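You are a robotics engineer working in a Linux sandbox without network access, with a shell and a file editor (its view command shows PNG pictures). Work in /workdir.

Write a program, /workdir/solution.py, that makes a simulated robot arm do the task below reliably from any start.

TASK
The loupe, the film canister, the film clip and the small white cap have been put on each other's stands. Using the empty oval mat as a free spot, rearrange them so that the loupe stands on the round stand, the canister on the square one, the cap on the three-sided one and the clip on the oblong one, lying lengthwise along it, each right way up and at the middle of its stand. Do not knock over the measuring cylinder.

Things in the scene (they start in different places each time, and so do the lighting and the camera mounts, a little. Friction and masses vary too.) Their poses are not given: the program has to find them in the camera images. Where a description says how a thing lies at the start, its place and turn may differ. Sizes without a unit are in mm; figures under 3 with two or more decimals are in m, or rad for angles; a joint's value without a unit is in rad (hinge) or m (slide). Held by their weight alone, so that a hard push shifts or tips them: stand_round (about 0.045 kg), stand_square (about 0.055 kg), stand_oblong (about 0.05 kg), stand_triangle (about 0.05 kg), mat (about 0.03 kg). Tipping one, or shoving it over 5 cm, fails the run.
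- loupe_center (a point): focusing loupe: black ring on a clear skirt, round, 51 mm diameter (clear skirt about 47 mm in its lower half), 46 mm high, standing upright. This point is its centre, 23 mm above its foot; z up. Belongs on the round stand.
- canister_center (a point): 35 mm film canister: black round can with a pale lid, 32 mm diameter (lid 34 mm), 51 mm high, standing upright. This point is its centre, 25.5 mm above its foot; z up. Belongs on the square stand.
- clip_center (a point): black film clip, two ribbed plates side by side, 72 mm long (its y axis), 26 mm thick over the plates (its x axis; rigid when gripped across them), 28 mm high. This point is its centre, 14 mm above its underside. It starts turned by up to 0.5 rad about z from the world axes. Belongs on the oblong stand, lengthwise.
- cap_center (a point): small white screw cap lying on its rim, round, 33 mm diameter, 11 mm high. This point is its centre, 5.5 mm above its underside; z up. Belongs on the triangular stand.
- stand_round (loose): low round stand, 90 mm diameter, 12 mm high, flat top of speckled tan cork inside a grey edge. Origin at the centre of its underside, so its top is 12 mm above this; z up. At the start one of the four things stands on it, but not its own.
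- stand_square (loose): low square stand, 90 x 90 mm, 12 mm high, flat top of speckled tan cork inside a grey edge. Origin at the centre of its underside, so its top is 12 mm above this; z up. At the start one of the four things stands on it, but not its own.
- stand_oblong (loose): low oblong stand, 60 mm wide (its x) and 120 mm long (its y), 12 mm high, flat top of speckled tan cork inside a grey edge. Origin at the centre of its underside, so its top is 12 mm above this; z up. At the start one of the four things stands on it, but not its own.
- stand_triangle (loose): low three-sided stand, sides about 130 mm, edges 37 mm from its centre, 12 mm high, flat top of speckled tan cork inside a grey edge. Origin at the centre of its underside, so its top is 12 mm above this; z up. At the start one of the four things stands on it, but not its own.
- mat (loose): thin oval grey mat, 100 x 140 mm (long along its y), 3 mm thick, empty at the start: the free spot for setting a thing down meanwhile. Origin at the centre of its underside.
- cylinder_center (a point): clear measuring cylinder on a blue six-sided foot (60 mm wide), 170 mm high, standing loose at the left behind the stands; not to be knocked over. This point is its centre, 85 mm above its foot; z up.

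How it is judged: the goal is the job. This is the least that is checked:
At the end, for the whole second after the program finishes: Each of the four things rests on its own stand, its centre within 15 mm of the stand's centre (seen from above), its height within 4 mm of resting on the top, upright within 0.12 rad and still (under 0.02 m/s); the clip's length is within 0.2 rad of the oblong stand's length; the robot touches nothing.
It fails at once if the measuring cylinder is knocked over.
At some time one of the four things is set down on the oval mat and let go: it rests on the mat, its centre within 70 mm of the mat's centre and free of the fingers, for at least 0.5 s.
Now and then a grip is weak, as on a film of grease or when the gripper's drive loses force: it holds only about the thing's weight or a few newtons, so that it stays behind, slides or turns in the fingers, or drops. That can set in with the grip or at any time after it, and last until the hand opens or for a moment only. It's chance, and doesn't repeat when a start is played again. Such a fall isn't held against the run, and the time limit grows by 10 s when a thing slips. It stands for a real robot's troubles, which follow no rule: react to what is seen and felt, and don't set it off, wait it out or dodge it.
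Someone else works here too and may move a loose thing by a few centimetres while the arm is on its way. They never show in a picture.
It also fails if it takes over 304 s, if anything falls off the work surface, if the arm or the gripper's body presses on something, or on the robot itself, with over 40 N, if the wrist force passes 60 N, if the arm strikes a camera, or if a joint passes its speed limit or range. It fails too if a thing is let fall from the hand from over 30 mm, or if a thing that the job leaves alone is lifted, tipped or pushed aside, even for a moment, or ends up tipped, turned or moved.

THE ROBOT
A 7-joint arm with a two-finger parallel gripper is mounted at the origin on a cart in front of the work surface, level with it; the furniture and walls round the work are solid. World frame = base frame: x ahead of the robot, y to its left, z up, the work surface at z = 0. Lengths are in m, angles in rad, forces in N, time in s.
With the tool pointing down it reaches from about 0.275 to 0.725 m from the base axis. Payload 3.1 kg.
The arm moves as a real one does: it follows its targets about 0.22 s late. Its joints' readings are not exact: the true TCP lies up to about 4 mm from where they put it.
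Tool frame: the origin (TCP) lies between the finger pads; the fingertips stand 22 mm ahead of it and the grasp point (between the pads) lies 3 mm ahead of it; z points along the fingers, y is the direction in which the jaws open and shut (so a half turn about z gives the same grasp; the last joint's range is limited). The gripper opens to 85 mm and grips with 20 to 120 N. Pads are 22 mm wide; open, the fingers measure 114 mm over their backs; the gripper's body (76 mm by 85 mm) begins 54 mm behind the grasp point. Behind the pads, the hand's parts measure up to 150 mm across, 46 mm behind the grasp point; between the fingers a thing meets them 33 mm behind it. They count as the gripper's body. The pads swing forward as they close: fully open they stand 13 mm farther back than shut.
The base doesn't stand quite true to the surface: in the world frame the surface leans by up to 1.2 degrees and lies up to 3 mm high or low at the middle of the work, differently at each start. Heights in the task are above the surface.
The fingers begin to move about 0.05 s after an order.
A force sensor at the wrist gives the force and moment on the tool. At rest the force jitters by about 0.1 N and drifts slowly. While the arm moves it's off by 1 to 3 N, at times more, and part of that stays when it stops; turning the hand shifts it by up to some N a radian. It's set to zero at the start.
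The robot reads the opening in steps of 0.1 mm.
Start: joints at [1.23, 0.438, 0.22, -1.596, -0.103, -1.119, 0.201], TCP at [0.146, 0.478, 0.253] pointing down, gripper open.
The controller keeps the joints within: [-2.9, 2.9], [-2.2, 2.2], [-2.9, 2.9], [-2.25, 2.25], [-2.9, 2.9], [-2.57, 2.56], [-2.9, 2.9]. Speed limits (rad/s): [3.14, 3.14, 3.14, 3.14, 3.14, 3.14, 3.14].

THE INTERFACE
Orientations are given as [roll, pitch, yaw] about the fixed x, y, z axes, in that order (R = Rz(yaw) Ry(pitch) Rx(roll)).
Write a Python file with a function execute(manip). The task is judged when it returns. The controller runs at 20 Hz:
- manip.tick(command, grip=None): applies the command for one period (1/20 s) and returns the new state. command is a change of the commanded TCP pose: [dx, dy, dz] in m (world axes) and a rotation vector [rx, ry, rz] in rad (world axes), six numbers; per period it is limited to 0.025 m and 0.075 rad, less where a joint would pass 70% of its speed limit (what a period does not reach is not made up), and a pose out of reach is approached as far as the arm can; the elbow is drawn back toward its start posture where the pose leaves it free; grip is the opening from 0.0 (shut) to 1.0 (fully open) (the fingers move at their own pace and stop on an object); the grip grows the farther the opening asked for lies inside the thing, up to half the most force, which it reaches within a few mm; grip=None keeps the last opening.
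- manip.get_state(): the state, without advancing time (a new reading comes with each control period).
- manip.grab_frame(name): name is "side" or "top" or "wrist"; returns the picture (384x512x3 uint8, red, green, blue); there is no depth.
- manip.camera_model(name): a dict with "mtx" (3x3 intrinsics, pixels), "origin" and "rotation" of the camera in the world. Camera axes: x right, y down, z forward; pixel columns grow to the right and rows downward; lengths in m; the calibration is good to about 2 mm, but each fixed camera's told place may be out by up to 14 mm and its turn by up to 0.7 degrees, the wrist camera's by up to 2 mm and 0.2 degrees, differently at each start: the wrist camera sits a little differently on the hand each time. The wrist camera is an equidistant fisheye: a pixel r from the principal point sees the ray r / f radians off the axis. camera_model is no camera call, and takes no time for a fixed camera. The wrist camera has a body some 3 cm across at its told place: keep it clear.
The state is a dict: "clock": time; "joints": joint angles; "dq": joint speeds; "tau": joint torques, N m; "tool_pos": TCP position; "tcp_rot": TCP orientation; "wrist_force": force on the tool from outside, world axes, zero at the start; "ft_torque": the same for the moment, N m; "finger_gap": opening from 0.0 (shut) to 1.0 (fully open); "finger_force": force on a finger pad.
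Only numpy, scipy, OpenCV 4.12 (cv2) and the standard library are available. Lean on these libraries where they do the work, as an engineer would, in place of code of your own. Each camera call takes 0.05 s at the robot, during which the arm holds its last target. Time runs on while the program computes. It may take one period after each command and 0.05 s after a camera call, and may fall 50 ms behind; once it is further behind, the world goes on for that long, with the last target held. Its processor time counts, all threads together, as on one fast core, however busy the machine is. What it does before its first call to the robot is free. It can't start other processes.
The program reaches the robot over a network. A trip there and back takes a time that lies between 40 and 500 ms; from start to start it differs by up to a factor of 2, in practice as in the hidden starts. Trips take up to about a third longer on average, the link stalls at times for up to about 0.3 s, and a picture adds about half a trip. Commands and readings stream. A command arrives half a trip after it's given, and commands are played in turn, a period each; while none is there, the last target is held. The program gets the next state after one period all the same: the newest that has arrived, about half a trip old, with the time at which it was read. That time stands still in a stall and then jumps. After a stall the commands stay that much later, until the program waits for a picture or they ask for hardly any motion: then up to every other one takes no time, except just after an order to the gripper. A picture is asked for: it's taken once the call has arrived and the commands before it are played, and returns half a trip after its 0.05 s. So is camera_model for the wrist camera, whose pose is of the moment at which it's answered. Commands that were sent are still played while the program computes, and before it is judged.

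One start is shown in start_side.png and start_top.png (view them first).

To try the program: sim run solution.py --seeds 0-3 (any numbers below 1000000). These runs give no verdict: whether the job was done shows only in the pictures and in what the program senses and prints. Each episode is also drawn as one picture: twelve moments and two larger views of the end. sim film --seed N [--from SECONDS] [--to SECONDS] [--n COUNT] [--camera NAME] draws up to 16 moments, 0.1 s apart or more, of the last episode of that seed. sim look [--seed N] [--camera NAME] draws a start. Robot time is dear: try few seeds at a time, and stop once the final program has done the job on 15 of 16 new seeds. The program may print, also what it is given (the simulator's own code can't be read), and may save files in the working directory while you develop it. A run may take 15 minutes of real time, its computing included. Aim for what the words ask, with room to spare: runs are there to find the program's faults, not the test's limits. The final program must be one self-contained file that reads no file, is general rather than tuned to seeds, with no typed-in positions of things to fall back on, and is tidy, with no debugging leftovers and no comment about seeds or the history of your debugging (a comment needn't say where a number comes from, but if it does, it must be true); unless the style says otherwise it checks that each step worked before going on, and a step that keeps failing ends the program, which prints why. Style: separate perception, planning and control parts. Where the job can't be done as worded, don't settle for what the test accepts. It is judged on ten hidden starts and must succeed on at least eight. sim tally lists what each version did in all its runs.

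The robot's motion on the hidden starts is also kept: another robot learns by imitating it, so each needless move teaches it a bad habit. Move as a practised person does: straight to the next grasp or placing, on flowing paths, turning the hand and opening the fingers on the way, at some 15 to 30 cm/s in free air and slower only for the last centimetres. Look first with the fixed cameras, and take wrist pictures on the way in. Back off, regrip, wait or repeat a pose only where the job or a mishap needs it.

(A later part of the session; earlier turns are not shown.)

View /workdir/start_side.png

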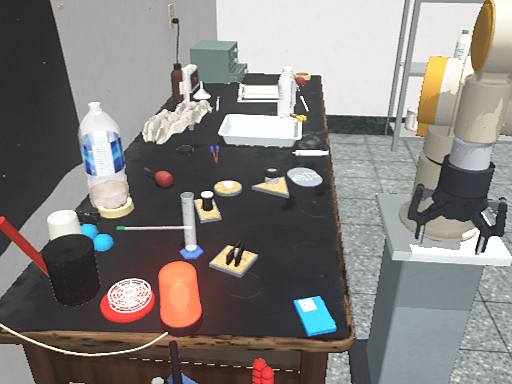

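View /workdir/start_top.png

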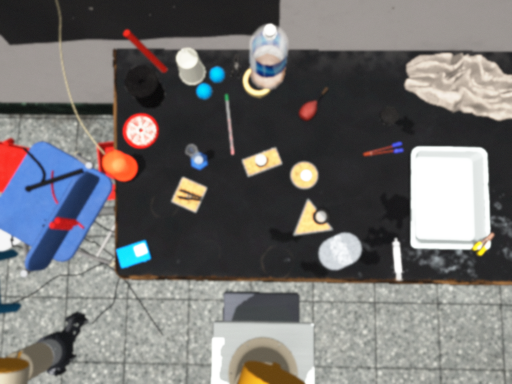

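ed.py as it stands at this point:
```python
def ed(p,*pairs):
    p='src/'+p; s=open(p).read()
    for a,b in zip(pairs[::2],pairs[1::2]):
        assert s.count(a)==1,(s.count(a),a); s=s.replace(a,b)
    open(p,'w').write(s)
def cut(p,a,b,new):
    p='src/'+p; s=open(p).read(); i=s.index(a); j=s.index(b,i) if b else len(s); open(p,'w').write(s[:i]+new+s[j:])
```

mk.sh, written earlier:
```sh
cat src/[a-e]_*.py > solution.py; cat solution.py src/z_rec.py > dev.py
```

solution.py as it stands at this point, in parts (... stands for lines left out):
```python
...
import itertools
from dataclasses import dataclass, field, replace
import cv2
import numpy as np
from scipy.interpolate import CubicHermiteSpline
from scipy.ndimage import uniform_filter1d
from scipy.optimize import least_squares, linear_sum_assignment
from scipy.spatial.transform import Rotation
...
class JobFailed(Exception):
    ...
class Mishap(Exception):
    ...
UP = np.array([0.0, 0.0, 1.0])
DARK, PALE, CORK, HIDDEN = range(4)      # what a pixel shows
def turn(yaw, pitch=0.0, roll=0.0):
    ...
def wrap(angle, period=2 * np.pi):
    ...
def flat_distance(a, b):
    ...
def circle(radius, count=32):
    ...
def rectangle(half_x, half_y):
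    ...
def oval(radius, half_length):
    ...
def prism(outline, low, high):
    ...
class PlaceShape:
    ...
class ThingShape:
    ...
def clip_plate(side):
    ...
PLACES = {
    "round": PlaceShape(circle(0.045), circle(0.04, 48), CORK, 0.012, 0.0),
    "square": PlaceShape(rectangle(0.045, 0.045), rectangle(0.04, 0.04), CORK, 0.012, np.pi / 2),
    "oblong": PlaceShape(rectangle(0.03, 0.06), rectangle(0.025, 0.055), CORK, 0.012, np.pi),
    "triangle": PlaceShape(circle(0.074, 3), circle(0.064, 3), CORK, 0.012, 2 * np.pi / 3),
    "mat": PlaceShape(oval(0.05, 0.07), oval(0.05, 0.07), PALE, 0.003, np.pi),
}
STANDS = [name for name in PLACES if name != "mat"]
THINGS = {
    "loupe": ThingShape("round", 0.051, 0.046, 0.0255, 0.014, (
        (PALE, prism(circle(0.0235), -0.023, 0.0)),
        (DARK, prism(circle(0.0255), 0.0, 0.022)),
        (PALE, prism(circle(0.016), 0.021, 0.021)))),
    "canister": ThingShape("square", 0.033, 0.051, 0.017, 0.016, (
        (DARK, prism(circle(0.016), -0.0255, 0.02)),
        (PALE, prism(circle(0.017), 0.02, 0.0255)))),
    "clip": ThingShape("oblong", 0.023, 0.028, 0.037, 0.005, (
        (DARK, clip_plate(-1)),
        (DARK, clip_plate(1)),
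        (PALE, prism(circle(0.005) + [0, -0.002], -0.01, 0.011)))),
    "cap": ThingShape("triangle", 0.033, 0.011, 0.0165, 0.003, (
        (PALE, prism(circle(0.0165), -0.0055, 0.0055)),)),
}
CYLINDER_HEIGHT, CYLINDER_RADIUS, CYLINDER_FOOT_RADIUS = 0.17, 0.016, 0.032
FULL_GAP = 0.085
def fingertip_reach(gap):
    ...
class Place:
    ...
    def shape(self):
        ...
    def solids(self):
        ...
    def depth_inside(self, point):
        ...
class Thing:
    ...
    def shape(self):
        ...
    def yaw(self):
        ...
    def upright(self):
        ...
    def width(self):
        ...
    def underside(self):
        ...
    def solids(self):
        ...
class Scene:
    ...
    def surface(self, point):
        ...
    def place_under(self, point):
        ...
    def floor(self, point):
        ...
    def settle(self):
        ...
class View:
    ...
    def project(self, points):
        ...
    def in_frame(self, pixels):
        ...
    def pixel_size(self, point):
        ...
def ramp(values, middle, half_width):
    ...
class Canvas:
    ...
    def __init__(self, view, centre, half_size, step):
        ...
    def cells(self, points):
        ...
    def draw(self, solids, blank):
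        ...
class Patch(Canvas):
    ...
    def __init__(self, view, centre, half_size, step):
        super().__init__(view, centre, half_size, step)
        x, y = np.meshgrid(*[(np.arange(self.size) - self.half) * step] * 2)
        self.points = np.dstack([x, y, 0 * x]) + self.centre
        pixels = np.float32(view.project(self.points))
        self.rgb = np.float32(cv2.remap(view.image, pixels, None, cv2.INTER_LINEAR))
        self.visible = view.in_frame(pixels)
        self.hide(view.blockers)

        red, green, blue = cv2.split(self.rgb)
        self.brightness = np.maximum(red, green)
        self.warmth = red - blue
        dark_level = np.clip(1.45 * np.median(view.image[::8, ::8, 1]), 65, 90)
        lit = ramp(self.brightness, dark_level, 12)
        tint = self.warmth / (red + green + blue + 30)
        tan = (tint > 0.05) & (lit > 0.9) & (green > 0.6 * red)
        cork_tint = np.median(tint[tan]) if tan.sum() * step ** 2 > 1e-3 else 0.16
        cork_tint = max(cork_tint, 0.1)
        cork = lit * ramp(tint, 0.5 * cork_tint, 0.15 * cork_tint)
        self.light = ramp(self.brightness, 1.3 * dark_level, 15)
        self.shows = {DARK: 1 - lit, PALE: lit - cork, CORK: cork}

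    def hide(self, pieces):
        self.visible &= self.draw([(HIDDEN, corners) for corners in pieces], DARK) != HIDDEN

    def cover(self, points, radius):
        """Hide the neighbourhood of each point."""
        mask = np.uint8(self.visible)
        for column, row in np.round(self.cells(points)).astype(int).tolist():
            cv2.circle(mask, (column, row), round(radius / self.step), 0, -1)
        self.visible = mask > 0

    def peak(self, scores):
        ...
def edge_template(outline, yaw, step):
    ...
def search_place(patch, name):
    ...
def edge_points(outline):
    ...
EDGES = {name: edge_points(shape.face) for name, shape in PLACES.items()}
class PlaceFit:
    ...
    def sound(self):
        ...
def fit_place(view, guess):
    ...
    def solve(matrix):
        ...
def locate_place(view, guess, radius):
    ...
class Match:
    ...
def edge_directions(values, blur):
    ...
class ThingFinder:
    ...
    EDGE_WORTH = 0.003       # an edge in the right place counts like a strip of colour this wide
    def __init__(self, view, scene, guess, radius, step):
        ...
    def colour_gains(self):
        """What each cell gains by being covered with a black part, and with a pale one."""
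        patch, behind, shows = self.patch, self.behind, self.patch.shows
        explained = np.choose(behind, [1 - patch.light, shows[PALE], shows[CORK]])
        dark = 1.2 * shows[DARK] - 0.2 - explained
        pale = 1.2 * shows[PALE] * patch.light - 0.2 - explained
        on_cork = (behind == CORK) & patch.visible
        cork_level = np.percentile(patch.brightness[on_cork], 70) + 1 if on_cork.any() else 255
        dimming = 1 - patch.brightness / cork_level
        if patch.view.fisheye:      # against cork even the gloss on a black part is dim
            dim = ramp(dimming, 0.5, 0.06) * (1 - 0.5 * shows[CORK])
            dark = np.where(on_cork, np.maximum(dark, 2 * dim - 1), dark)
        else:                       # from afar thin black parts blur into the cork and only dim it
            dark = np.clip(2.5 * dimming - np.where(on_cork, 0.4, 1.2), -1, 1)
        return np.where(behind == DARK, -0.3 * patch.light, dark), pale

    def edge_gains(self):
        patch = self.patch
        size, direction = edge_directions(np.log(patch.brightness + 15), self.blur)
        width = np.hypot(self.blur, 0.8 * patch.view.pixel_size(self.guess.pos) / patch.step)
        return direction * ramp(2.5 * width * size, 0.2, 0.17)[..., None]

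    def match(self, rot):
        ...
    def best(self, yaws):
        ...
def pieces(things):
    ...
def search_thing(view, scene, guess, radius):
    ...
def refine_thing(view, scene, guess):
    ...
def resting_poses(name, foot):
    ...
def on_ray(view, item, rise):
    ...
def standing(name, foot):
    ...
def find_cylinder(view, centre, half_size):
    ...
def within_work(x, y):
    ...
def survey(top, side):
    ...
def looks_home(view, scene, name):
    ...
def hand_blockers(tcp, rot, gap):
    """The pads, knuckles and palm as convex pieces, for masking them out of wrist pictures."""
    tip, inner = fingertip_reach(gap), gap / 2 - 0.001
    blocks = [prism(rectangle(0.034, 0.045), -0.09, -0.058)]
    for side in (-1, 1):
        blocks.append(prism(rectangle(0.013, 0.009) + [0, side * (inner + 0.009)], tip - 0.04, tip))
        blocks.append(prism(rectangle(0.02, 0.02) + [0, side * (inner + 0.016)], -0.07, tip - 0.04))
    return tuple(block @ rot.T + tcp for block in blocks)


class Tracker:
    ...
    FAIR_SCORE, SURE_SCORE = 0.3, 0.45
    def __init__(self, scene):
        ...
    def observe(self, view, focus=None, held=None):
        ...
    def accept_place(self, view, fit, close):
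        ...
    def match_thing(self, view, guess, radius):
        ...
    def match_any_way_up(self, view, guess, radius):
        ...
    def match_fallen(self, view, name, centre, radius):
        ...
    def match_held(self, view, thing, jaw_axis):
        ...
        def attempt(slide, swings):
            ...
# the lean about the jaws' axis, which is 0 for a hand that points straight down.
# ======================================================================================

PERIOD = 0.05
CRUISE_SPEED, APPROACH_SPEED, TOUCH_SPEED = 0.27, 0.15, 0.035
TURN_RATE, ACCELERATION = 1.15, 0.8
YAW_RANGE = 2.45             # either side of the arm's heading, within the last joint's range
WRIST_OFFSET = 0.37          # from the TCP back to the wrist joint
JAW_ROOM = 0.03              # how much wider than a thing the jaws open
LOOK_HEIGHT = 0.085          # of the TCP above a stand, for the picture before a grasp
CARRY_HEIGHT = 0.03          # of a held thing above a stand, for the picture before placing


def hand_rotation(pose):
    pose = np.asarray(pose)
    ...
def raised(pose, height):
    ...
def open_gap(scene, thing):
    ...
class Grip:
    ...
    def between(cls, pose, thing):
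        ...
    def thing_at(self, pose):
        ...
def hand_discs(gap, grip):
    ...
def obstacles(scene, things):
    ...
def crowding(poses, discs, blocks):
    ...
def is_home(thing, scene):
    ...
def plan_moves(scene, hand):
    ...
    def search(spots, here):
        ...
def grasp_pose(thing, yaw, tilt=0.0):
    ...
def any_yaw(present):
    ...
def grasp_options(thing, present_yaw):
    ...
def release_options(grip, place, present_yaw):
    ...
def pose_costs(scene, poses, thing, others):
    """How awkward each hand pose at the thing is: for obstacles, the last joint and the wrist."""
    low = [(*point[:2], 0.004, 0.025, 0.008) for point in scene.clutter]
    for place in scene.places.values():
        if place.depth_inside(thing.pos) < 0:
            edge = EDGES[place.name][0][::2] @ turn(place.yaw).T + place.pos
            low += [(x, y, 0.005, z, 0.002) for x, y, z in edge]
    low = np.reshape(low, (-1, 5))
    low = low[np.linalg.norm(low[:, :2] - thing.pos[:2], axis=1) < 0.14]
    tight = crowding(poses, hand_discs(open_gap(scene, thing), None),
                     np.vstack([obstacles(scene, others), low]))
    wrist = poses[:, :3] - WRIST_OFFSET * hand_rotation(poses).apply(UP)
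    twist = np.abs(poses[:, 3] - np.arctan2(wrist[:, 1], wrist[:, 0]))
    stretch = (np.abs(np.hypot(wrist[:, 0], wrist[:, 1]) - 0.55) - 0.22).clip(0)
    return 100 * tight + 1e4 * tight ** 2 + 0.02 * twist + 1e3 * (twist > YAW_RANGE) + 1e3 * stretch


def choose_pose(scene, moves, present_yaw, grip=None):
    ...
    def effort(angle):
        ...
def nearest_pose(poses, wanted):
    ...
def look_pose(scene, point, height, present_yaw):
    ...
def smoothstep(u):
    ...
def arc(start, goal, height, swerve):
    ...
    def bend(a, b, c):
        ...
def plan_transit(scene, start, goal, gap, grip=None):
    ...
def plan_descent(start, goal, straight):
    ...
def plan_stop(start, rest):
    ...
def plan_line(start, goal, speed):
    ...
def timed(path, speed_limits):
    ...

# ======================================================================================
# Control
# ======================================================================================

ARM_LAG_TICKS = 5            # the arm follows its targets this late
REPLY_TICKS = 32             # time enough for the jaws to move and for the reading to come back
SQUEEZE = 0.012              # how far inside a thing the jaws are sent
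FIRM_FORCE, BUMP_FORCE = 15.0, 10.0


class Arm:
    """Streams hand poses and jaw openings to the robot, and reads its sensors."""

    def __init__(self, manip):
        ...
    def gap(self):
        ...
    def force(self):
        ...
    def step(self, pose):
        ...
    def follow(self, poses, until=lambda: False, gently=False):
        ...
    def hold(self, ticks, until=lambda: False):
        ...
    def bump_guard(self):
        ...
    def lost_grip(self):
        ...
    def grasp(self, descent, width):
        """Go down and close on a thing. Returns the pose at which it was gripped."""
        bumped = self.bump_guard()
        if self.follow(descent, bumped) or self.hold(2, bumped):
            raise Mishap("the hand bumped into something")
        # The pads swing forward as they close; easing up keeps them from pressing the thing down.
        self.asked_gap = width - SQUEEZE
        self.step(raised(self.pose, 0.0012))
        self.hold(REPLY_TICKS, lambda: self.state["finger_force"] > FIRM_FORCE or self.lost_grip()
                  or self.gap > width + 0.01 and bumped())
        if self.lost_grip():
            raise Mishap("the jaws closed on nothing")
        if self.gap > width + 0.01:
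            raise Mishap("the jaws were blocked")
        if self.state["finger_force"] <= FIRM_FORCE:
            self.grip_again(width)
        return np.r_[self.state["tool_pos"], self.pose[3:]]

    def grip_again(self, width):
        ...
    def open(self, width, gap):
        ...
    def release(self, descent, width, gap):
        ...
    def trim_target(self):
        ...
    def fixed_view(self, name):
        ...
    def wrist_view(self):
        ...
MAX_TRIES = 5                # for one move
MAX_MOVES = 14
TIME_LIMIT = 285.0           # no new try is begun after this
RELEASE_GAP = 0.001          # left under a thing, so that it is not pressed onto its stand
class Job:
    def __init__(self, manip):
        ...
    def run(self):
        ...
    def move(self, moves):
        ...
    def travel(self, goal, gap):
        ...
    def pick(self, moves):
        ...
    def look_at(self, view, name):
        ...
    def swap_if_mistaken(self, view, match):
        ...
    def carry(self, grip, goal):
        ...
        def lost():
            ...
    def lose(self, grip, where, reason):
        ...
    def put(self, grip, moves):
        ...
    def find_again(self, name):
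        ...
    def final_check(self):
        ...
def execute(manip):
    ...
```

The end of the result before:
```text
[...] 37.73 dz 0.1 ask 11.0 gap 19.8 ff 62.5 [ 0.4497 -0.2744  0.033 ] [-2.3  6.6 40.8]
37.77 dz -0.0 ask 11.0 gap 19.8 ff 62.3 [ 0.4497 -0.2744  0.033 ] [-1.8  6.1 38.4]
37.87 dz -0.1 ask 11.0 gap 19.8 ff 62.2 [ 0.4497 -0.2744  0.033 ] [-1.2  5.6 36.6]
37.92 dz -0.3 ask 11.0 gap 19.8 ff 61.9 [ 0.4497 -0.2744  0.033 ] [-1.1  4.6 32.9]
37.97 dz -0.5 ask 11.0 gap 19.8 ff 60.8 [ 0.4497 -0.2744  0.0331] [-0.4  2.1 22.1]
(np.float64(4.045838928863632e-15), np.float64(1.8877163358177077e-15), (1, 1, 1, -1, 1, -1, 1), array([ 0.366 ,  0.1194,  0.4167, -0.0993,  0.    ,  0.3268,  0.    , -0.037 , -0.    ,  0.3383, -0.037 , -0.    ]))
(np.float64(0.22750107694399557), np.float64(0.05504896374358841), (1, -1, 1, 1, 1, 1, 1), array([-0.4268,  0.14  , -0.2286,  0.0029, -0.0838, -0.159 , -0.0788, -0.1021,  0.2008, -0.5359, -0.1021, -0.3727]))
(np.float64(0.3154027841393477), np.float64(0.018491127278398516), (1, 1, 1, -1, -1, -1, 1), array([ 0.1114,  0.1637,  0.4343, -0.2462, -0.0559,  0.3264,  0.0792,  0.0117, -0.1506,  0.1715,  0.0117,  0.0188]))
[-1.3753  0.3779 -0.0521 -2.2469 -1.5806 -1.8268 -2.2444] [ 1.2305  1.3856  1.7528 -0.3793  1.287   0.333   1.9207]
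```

```bash
cd /workdir; python3 - <<'E'
from ed import *
cut('b_perc.py','        red, green, blue = cv2.split(self.rgb)\n        self.brightness','    def hide','''        red, green, blue = cv2.split(self.rgb)
        self.brightness = np.maximum(red, green)
        span = 2 * int(0.014 / step) + 1
        glare = cv2.blur(cv2.blur(ramp(self.brightness, 225, 25), (span, span)), (span, span))
        dark_level = np.clip(1.45 * np.median(view.image[::8, ::8, 1]), 65, 88)
        if view.fisheye:
            dark_level = dark_level + 55 * glare        # bright areas spill light on their neighbours
        lit = ramp(self.brightness, dark_level, 12)
        self.light = ramp(self.brightness, dark_level + 25, 15)

        # Cork is known by its yellowness, against what overexposure can have left of that.
        self.warmth = (red + green) / 2 - blue
        expected = (np.minimum(1.7 * blue, 255) + np.minimum(1.35 * blue, 255)) / 2 - blue
        self.corkiness = np.minimum(self.warmth / (expected + 6), 1.0)
        cork = lit * ramp(self.corkiness, 0.45, 0.15)
        self.shows = {DARK: 1 - lit, PALE: lit - cork, CORK: cork}

''')
ed('b_perc.py','rectangle(0.034, 0.045)','rectangle(0.017, 0.045)','inner = fingertip_reach(gap), gap / 2 - 0.001','inner = fingertip_reach(gap), gap / 2','rectangle(0.013, 0.009)','rectangle(0.012, 0.009)','rectangle(0.02, 0.02) + [0, side * (inner + 0.016)]','rectangle(0.013, 0.02) + [0, side * (inner + 0.018)]',
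'''        return direction * ramp(2.5 * width * size, 0.2, 0.17)[..., None]''','''        known = cv2.morphologyEx(self.behind, cv2.MORPH_GRADIENT,
                                 np.ones((2 * round(0.002 / patch.step) + 1,) * 2)) > 0
        return direction * (ramp(2.5 * width * size, 0.2, 0.17) * (1 - 0.7 * known))[..., None]''',
'''        explained = np.choose(behind, [1 - patch.light, shows[PALE], shows[CORK]])
''','''        explained = np.choose(behind, [1 - patch.light, shows[PALE], shows[CORK]])
''')
ed('c_plan.py','WRIST_OFFSET = 0.37 ','WRIST_OFFSET = 0.34 ','''    stretch = (np.abs(np.hypot(wrist[:, 0], wrist[:, 1]) - 0.55) - 0.22).clip(0)
''','''    arm_length = np.linalg.norm(wrist - UP * SHOULDER_HEIGHT, axis=1)
    stretch = np.abs(arm_length - np.clip(arm_length, *ARM_SPAN))
''','JAW_ROOM =','''SHOULDER_HEIGHT = 0.366
ARM_SPAN = (0.34, 0.73)      # least and greatest distance from the shoulder to the wrist joint
JAW_ROOM =''')
cut('d_ctrl.py','        # The pads swing','    def open(','''        grasp = self.pose
        for _ in range(3):
            gripped_at = self.close(width)
            if self.lost_grip():
                raise Mishap("the jaws closed on nothing")
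            if self.gap > width + 0.01:
                raise Mishap("the jaws were blocked")
            if self.state["finger_force"] > FIRM_FORCE:
                return np.r_[gripped_at, grasp[3:]]
            self.open(width, width + 0.015)         # the grip feels weak: renew it
            self.follow([grasp] * ARM_LAG_TICKS)
        raise Mishap("the grip stays weak")

    def close(self, width):
        """Close until the grip is felt. Returns where the TCP was as the pads met the thing.

        The pads swing forward as they squeeze, so the hand eases up just as they meet the thing,
        which they would otherwise press down.
        """
        closing_ticks = (self.asked_gap - width) / JAW_SPEED / PERIOD + 2
        self.asked_gap = width - SQUEEZE
        self.hold(max(0, round(closing_ticks) - ARM_LAG_TICKS))
        self.follow([raised(self.pose, 0.0018), raised(self.pose, 0.0035)])
        met_at = self.state["tool_pos"]
        for _ in range(REPLY_TICKS):
            self.hold(1)
            met_at = min(self.state["tool_pos"], met_at, key=lambda pos: pos[2])
            if self.state["finger_force"] > FIRM_FORCE or self.lost_grip():
                break
        return met_at

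''')
ed('d_ctrl.py','SQUEEZE = 0.012 ','JAW_SPEED = 0.145\nSQUEEZE = 0.012 ')
E
cat > ev.py <<'E'
import sys
exec(open('tl.py').read())
for f in sorted(glob.glob(sys.argv[1])):
    r,S=load(f); print(f)
    for i,(v,sc,fo,held,_) in enumerate(S):
        if not fo: continue
        tr=Tracker(sc); w=replace(v,blockers=(*v.blockers,*pieces([held]))) if held else v
        ft=locate_place(w,sc.places[fo],.075); tr.observe(v,fo,held)
        if held: t=held; m=tr.match_held(v,held,hand_rotation(_[2]).apply([0,1,0]))
        else: t=min(sc.things.values(),key=lambda t:flat_distance(t.pos,_[2])); m=tr.match_thing(v,t,.05)
        print('%2d %-8s %s cov %.2f firm %.2f lv %5.1f e %.1f | %-8s %.2f up %.2f'%(i,fo,'put ' if held else 'pick',ft.coverage,ft.firmness,(ft.height-ft.place.shape.height)*1e3,ft.height_error*1e3,t.name,m.score,m.thing.rot[2,2]),(hand_rotation(_[2]).inv().apply(m.thing.pos-t.pos)*1e3).round(1))
E
python3 ev.py 'd/run*'
cat > src/dbl.py <<'E'
def execute(manip):
    j=Job(manip); arm=j.arm; sc=j.scene; Arm.trim_target=lambda s:None
    for n in sorted(PLACES,key=lambda n:-sc.places[n].pos[1]):
        p=sc.places[n]; j.travel(look_pose(sc,p.pos,.1,arm.pose[3]),.065); R=[]
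        for k in range(3):
            v=arm.wrist_view(); j.tracker.observe(v,n); f=locate_place(v,sc.places[n],.05); R.append(np.r_[on_ray(v,f.place,f.height-f.place.pos[2]).pos,arm.state['tool_pos']-arm.pose[:3]]*1000)
        print(n,(np.array(R)-R[-1]).round(1).tolist()[:2],R[-1].round(1))
    for n in ('round','square'):
        j.travel(look_pose(sc,sc.places[n].pos,.1,arm.pose[3]),.065); arm.asked_gap=.085; k=len(manip.log); arm.hold(36)
        for c,g,s in manip.log[k+4:k+26]: print(s['clock'],round(s['finger_gap']*85),((s['tool_pos']-arm.state['tool_pos'])*1000).round(1))
E
sh mk.sh; cat solution.py src/dbl.py src/z_rec.py > dbl.py; mkdir -p d/a; mv d/run_* d/a; sim run dbl.py --seeds 0
```

```text
d/run_3881023.pkl
 0 triangle pick cov 0.82 firm 0.37 lv  -3.9 e 0.7 | canister 0.88 up 1.00 [-5.7 -2.5 -0. ]
 1 mat      put  cov 0.64 firm 0.17 lv  -5.3 e 0.8 | canister 0.59 up 1.00 [0. 0. 0.]
 2 square   pick cov 0.97 firm 0.47 lv  -4.9 e 0.5 | cap      0.76 up 1.00 [0. 0. 0.]
 3 triangle put  cov 0.61 firm 0.20 lv  -3.0 e 0.7 | cap      0.69 up 1.00 [-1.  -0.1 -0. ]
 4 mat      pick cov 0.85 firm 0.25 lv  -4.4 e 0.6 | canister 0.50 up 1.00 [-0.5  1.   0. ]
 5 square   put  cov 0.59 firm 0.29 lv  -4.6 e 0.8 | canister 0.59 up 1.00 [-0.6 -0.8 -0. ]
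 6 round    pick cov 0.81 firm 0.36 lv  -6.6 e 0.7 | clip     0.69 up 1.00 [-1.8  0.2  0. ]
 7 mat      put  cov 0.58 firm 0.19 lv  -4.6 e 0.9 | clip     0.49 up 1.00 [-1.9 -0.7 -0. ]
 8 oblong   pick cov 0.66 firm 0.29 lv  -1.5 e 0.8 | loupe    0.72 up 1.00 [3.4 0.  0. ]
 9 round    put  cov 0.54 firm 0.25 lv  -5.9 e 1.3 | loupe    0.58 up 1.00 [-3.5  0.8  0. ]
10 mat      pick cov 0.71 firm 0.26 lv  -5.8 e 0.7 | clip     0.69 up 1.00 [-3.3 -0.4 -0. ]
11 oblong   put  cov 0.35 firm 0.15 lv  -0.8 e 2.2 | clip     0.56 up 1.00 [ 2. -1. -0.]
12 oblong   put  cov 0.38 firm 0.14 lv  -2.2 e 3.4 | clip     0.50 up 1.00 [ 2. -1. -0.]
13 oblong   put  cov 0.61 firm 0.15 lv  -2.1 e 2.2 | clip     0.48 up 1.00 [ 1. -1. -0.]
d/run_3967593.pkl
 0 square   pick cov 0.86 firm 0.39 lv  -2.4 e 0.6 | clip     0.61 up 1.00 [2.4 1.2 0. ]
 1 mat      put  cov 0.64 firm 0.17 lv  -0.6 e 0.7 | clip     0.38 up 1.00 [0. 0. 0.]
 2 triangle pick cov 0.43 firm 0.15 lv  -4.9 e 1.5 | canister 0.62 up 1.00 [-3.3  1.5  0. ]
 3 square   put  cov 0.61 firm 0.25 lv  -2.4 e 0.8 | canister 0.52 up 1.00 [2.  0.1 0. ]
 4 round    pick cov 1.00 firm 0.50 lv  -5.7 e 0.5 | cap      0.55 up 1.00 [2.7 1.3 0. ]
 6 round    pick cov 0.92 firm 0.42 lv  -4.7 e 0.6 | cap      0.55 up 1.00 [-0.8 -0.  -0. ]
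 7 triangle put  cov 0.64 firm 0.22 lv  -5.2 e 0.7 | cap      0.64 up 1.00 [-2.   0.9  0. ]
 9 oblong   pick cov 0.70 firm 0.29 lv  -6.1 e 0.7 | loupe    0.58 up 1.00 [ 0.8 -0.8 -0. ]
10 round    put  cov 0.54 firm 0.25 lv  -3.6 e 1.3 | loupe    0.31 up 1.00 [-2.9 -3.1 -0. ]
11 mat      pick cov 0.78 firm 0.29 lv  -0.1 e 0.6 | clip     0.44 up 1.00 [ 0.9 -2.4 -0. ]
d/run_4190602.pkl
 0 oblong   pick cov 0.61 firm 0.16 lv   5.2 e 1.1 | canister 0.80 up 1.00 [ 2.  -2.6 -0. ]
 1 mat      put  cov 0.61 firm 0.22 lv  -0.1 e 0.8 | canister 0.58 up 1.00 [-2.8  0.1  0. ]
 2 square   pick cov 0.91 firm 0.41 lv  -3.7 e 0.6 | clip     0.63 up 1.00 [0.4 3.2 0. ]
 3 oblong   put  cov 0.43 firm 0.15 lv   3.7 e 1.5 | clip     0.48 up 1.00 [-0.4 -0.9 -0. ]
 4 mat      pick cov 0.82 firm 0.20 lv   1.1 e 0.6 | canister 0.68 up 1.00 [-2.6  2.   0. ]
 5 square   put  cov 0.62 firm 0.31 lv   0.3 e 0.8 | canister 0.62 up 1.00 [0. 0. 0.]
 6 triangle pick cov 0.67 firm 0.24 lv   0.7 e 0.9 | loupe    0.66 up 1.00 [2.8 0.5 0. ]
 7 mat      put  cov 0.54 firm 0.17 lv   1.2 e 1.1 | loupe    0.55 up 1.00 [-3.2  0.2  0. ]
 8 round    pick cov 1.00 firm 0.50 lv   2.6 e 0.5 | cap      0.68 up 1.00 [ 1.5 -0.6 -0. ]
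 9 triangle put  cov 0.58 firm 0.18 lv   2.5 e 0.8 | cap      0.66 up 1.00 [-2.4  2.1  0. ]
10 mat      pick cov 0.92 firm 0.27 lv   0.9 e 0.5 | loupe    0.70 up 1.00 [-3.1  3.   0. ]
11 round    put  cov 0.58 firm 0.25 lv   3.0 e 1.1 | loupe    0.63 up 1.00 [0. 0. 0.]
d/run_4313203.pkl
 0 triangle pick cov 0.83 firm 0.33 lv   0.5 e 0.7 | loupe    0.55 up 1.00 [-2.5 -0.1 -0. ]
 1 mat      put  cov 0.62 firm 0.17 lv  -2.7 e 0.7 | loupe    0.61 up 0.99 [-3.5 -1.  -0. ]
 4 square   pick cov 0.91 firm 0.41 lv  -0.7 e 0.6 | cap      0.57 up 1.00 [2.  2.3 0. ]
 5 triangle put  cov 0.59 firm 0.19 lv   0.7 e 0.7 | cap      0.61 up 1.00 [-1.   0.3  0. ]
 6 oblong   pick cov 0.72 firm 0.19 lv  -2.3 e 0.8 | canister 0.66 up 1.00 [-0.5  1.   0. ]
 7 square   put  cov 0.58 firm 0.25 lv   0.9 e 0.9 | canister 0.62 up 1.00 [-1.5 -1.6 -0. ]
 8 round    pick cov 0.83 firm 0.38 lv  -1.9 e 0.7 | clip     0.34 up 1.00 [-1.  -1.5 -0. ]
12 round    pick cov 0.79 firm 0.34 lv  -1.8 e 0.7 | clip     0.66 up 1.00 [ 0.4 -3.6 -0. ]
13 oblong   put  cov 0.47 firm 0.14 lv  -4.3 e 1.2 | clip     0.49 up 1.00 [ 1.2 -0.7 -0. ]
14 oblong   put  cov 0.55 firm 0.15 lv  -3.8 e 1.6 | clip     0.54 up 1.00 [ 0.2 -1.  -0. ]
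seed 0: ran (31.63 s, 1.43 s of it while the program computed)
  peaks (forces smoothed over 0.04 s; joint_speed as a share of its limit): {'wrist_N': 1.68, 'joint_speed': 0.31}
  printed:
    d/run_4190602.pkl
    oblong [[1.1, 0.1, -1.0, -1.1, 1.3, 0.7], [0.8, -1.0, 0.1, 1.0, -1.2, 0.1]] [426.5 238.8  16.9   1.1   0.8   3.8]
    round [[1.7, -0.7, -0.6, -1.1, 1.3, 1.4], [0.0, -0.0, -0.0, -0.2, -0.0, -0.0]] [668.2 172.3  14.6   1.3   0.7   3.9]
    triangle [[-1.7, -1.8, -0.6, 0.1, -0.8, -0.8], [-0.6, -0.1, -0.1, -1.0, -0.2, -0.7]] [447.   44.   15.1   1.5   0.8   4.7]
    mat [[2.0, -1.6, 1.4, -1.0, 1.0, 0.2], [-0.0, -0.0, -0.1, -0.3, 0.1, -0.0]] [659.7 -96.5   3.9   1.5   0.6   3.9]
    square [[-1.3, -0.8, -0.6, 1.1, -0.1, -0.0], [-0.1, -0.3, -0.1, 0.1, -0.9, -0.0]] [ 484.4 -143.    12.6    0.5    0.8    3.9]
    24.8 65 [-42.4 -79.7   7.4]
    24.85 65 [-36.4 -68.7   7.2]
    24.9083 65 [-29.3 -55.7   6.9]
    24.9583 65 [-23.5 -45.    6.5]
    25.0667 65 [-13.  -24.7   4.9]
    25.1167 65 [ -9.4 -17.5   3.9]
    25.1667 65 [ -6.7 -12.    2.8]
    25.2167 66 [-4.8 -8.1  1.8]
    25.2583 71 [-3.7 -6.1  1.1]
    25.3083 77 [-2.8 -4.7  0.5]
    25.3583 84 [-2.  -4.   0.4]
    25.375 85 [-1.8 -3.9  0.3]
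    25.425 85 [-1.3 -3.5  0.4]
    25.475 85 [-0.9 -3.2  0.4]
    25.5583 85 [-0.5 -2.7  0.4]
    25.6083 85 [-0.4 -2.5  0.3]
    25.6583 85 [-0.4 -2.2  0.2]
    25.7083 85 [-0.4 -2.1  0.1]
    25.75 85 [-0.4 -1.9  0. ]
    25.7833 85 [-0.4 -1.8 -0. ]
    25.7833 85 [-0.4 -1.8 -0. ]
    25.7833 85 [-0.4 -1.8 -0. ]
    28.4167 65 [34.8 58.7  7.4]
    28.4167 65 [34.8 58.7  7.4]
    28.4167 65 [34.8 58.7  7.4]
    28.4167 65 [34.8 58.7  7.4]
    28.4167 65 [34.8 58.7  7.4]
    28.7 65 [ 7.8 10.8  4.4]
    28.75 66 [5.7 7.3 3.4]
    28.8 73 [4.5 5.2 2.9]
    28.85 80 [4.  3.9 2.7]
    28.9083 85 [3.6 3.2 2.4]
    28.9583 85 [3.4 2.7 2.3]
    29.0167 85 [3.2 2.3 2.3]
    29.0667 85 [3.  2.  2.2]
    29.1167 85 [2.9 1.8 2.2]
    29.1583 85 [2.8 1.6 2.3]
    29.2083 85 [2.7 1.4 2.3]
    29.2583 85 [2.6 1.2 2.3]
    29.3083 85 [2.5 1.1 2.1]
    29.3583 85 [2.1 1.1 1.7]
    29.375 85 [1.9 1.  1.5]
    29.425 85 [1.7 1.  1.2]
    29.475 85 [1.4 0.9 0.9]
seed 0 drawn, picture: /workdir/pics/film_15_0.png
1 run
```

```bash
cd /workdir; rm d/run_*; cat > opt.py <<'E'
import sys
exec(open('tl.py').read())
r,S=load('d/a/run_4190602.pkl'); k=S[2][4][1]
if sys.argv[1]=='cap':
  for c,g,s in r['log'][k-14:k+2]: print(s['clock'],c*1000,s['tool_pos'],s['tcp_rot'])
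name=sys.argv[1]; D=[]
for f in sorted(glob.glob('d/a/run*')):
    r,S=load(f)
    for i,(v,sc,fo,held,_) in enumerate(S):
        if not fo: continue
        tr=Tracker(sc); tr.observe(v,fo,held)
        t=held or tr.match_thing(v,min(sc.things.values(),key=lambda t:flat_distance(t.pos,_[2])),.05).thing
        if t.name==name: D.append((ThingFinder(v,sc,t,.006,.0008),bool(held),_[2]))
def parts(x):
    x=np.array(x)/1000
    if name=='loupe': return ((PALE,prism(circle(x[0]),-.023,x[1])),(DARK,np.vstack([prism(circle(x[2]),x[1],x[1]),prism(circle(x[6]),x[3],x[3])])),(PALE,prism(circle(x[4]),x[5],x[5])))
    if name=='canister': return ((DARK,prism(circle(x[0]),-.0255,x[1])),(PALE,prism(circle(x[2]),x[1],x[3])))
    if name=='cap': return ((PALE,np.vstack([prism(circle(x[0]),-.0055,-.0055),prism(circle(x[1]),.0055,.0055)])),)
    o=np.array([[x[0],-x[4]],[x[1],-x[4]],[x[2],x[4]],[x[3],x[4]]])
    return (*[(DARK,prism(o*[s,1],x[5],x[6])) for s in(-1,1)],(PALE,prism(circle(x[7])+[0,x[8]],x[9],x[10])))
x={'loupe':[23.5,0,25.5,22,16,21,25.5],'canister':[16,20,17,25.5],'cap':[16.5,16.5],'clip':[2,6.8,14.5,9,35.5,-14,14,5,-2,-10,11]}[name]
def ev(x):
    THINGS[name]=replace(THINGS[name],parts=parts(x)); return [F.match(F.guess.rot) for F,_,_ in D]
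def J(x): return sum(m.evidence for m in ev(x))
def rep(x): print(name,x,[(round(float(m.score),2),*([round(float(hand_rotation(p).inv().apply(m.thing.pos-F.guess.pos)[0]*1e3),1)] if h else [])) for m,(F,h,p) in zip(ev(x),D)])
rep(x); b=J(x)
for st in (1,1,1,.5,.5,.5):
    for i in range(len(x)):
        for d in(st,-st):
            y=list(x); y[i]+=d; c=J(y)
            if c>b: b,x=c,y; break
rep(x)
E
export OMP_NUM_THREADS=1; for n in loupe canister cap clip; do python3 opt.py $n > d/$n.txt & done; wait; cat d/*.txt
```

```text
canister [16, 20, 17, 25.5] [(0.83,), (0.6, 0.0), (0.5,), (0.6, 0.0), (0.61,), (0.52, 2.4), (0.81,), (0.59, -2.8), (0.67,), (0.62, 0.0), (0.65,), (0.63, -1.2)]
canister [15, 20, 17, 23.0] [(0.91,), (0.65, 0.0), (0.59,), (0.63, 0.0), (0.71,), (0.58, 3.2), (0.91,), (0.63, -2.3), (0.82,), (0.69, 0.0), (0.79,), (0.68, -0.5)]
12.55 [-10.2808  -3.043   -0.9439  -0.       0.      32.3041] [ 0.6428 -0.0992  0.1061] [ 3.1377 -0.0034  0.827 ]
12.6 [-9.547  -2.8258 -1.6115 -0.      0.     29.9984] [ 0.635  -0.1013  0.1107] [ 3.1372 -0.0038  0.853 ]
12.6667 [-8.2266 -2.4349 -2.3411  0.      0.     25.8492] [ 0.6233 -0.1056  0.1152] [ 3.1361 -0.0033  0.89  ]
12.7167 [-6.4286 -1.9028 -3.0857  0.      0.     20.1998] [ 0.6137 -0.1089  0.1173] [ 3.1358 -0.0025  0.9196]
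12.7583 [-4.39   -1.2994 -3.642   0.      0.     13.7942] [ 0.6054 -0.1115  0.1185] [ 3.1358 -0.0021  0.9453]
12.8083 [-2.4062 -0.7122 -3.5581  0.      0.      7.5607] [ 0.5953 -0.1146  0.1194] [ 3.1358 -0.0017  0.9769]
12.8667 [-0.9487 -0.2808 -2.6159  0.      0.      2.981 ] [ 0.5834 -0.1183  0.12  ] [ 3.1357 -0.0013  1.0143]
12.9167 [-0.2218 -0.0656 -1.2748 -0.      0.      0.6968] [ 0.5731 -0.1216  0.1204] [ 3.1356 -0.001   1.0467]
12.9667 [-0.0375 -0.0111 -0.3257  0.      0.      0.1178] [ 0.5628 -0.1248  0.1206] [ 3.1353 -0.0007  1.0793]
13.0 [0. 0. 0. 0. 0. 0.] [ 0.5559 -0.127   0.1206] [ 3.1351 -0.0005  1.101 ]
13.05 [0. 0. 0. 0. 0. 0.] [ 0.5457 -0.1303  0.1205] [ 3.1346 -0.0002  1.1334]
13.1 [0. 0. 0. 0. 0. 0.] [ 0.5355 -0.1335  0.1201] [3.1342 0.0002 1.165 ]
13.1417 [0. 0. 0. 0. 0. 0.] [ 0.5274 -0.1362  0.1193] [3.1339 0.0006 1.19  ]
13.1917 [0. 0. 0. 0. 0. 0.] [ 0.5182 -0.1392  0.118 ] [3.1337 0.0011 1.2175]
14.1583 [-0.0017  0.0023 -0.3045  0.      0.      0.1078] [ 0.482  -0.1514  0.0975] [3.1405 0.0011 1.3065]
14.2083 [-0.0209  0.0286 -1.1689  0.      0.      1.3329] [ 0.482  -0.1511  0.0974] [3.1406 0.0011 1.3071]
cap [16.5, 16.5] [(0.76,), (0.69, -0.8), (0.55,), (0.55,), (0.65, -1.6), (0.68,), (0.67, -2.2), (0.57,), (0.64, -1.8)]
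cap [15.5, 15.5] [(0.82,), (0.74, 0.0), (0.7,), (0.7,), (0.7, -0.8), (0.79,), (0.71, -1.8), (0.72,), (0.69, -1.2)]
clip [2, 6.8, 14.5, 9, 35.5, -14, 14, 5, -2, -10, 11] [(0.63,), (0.48, -1.5), (0.69,), (0.52, 1.6), (0.45, 1.6), (0.42, 0.8), (0.6,), (0.38, 0.0), (0.43,), (0.61,), (0.47, 0.4), (0.31,), (0.67,), (0.44, 1.9), (0.47, 1.9)]
clip [3.0, 5.8, 13.5, 8.5, 34.5, -11.5, 14.5, 6, 0, -11.5, 13.5] [(0.76,), (0.58, 0.0), (0.8,), (0.62, 4.0), (0.57, 3.2), (0.5, 3.2), (0.71,), (0.46, 1.6), (0.59,), (0.74,), (0.51, 1.5), (0.47,), (0.75,), (0.57, 3.5), (0.58, 3.5)]
loupe [23.5, 0, 25.5, 22, 16, 21, 25.5] [(0.71,), (0.59, -3.8), (0.59,), (0.58, -6.4), (0.68,), (0.58, -4.0), (0.68,), (0.63, 0.3), (0.53,), (0.49, -0.5)]
loupe [22.5, 3, 24.5, 21.5, 16, 19, 24.5] [(0.82,), (0.65, -2.8), (0.73,), (0.6, -6.4), (0.82,), (0.65, -3.3), (0.88,), (0.73, 1.0), (0.69,), (0.66, 0.5)]
```

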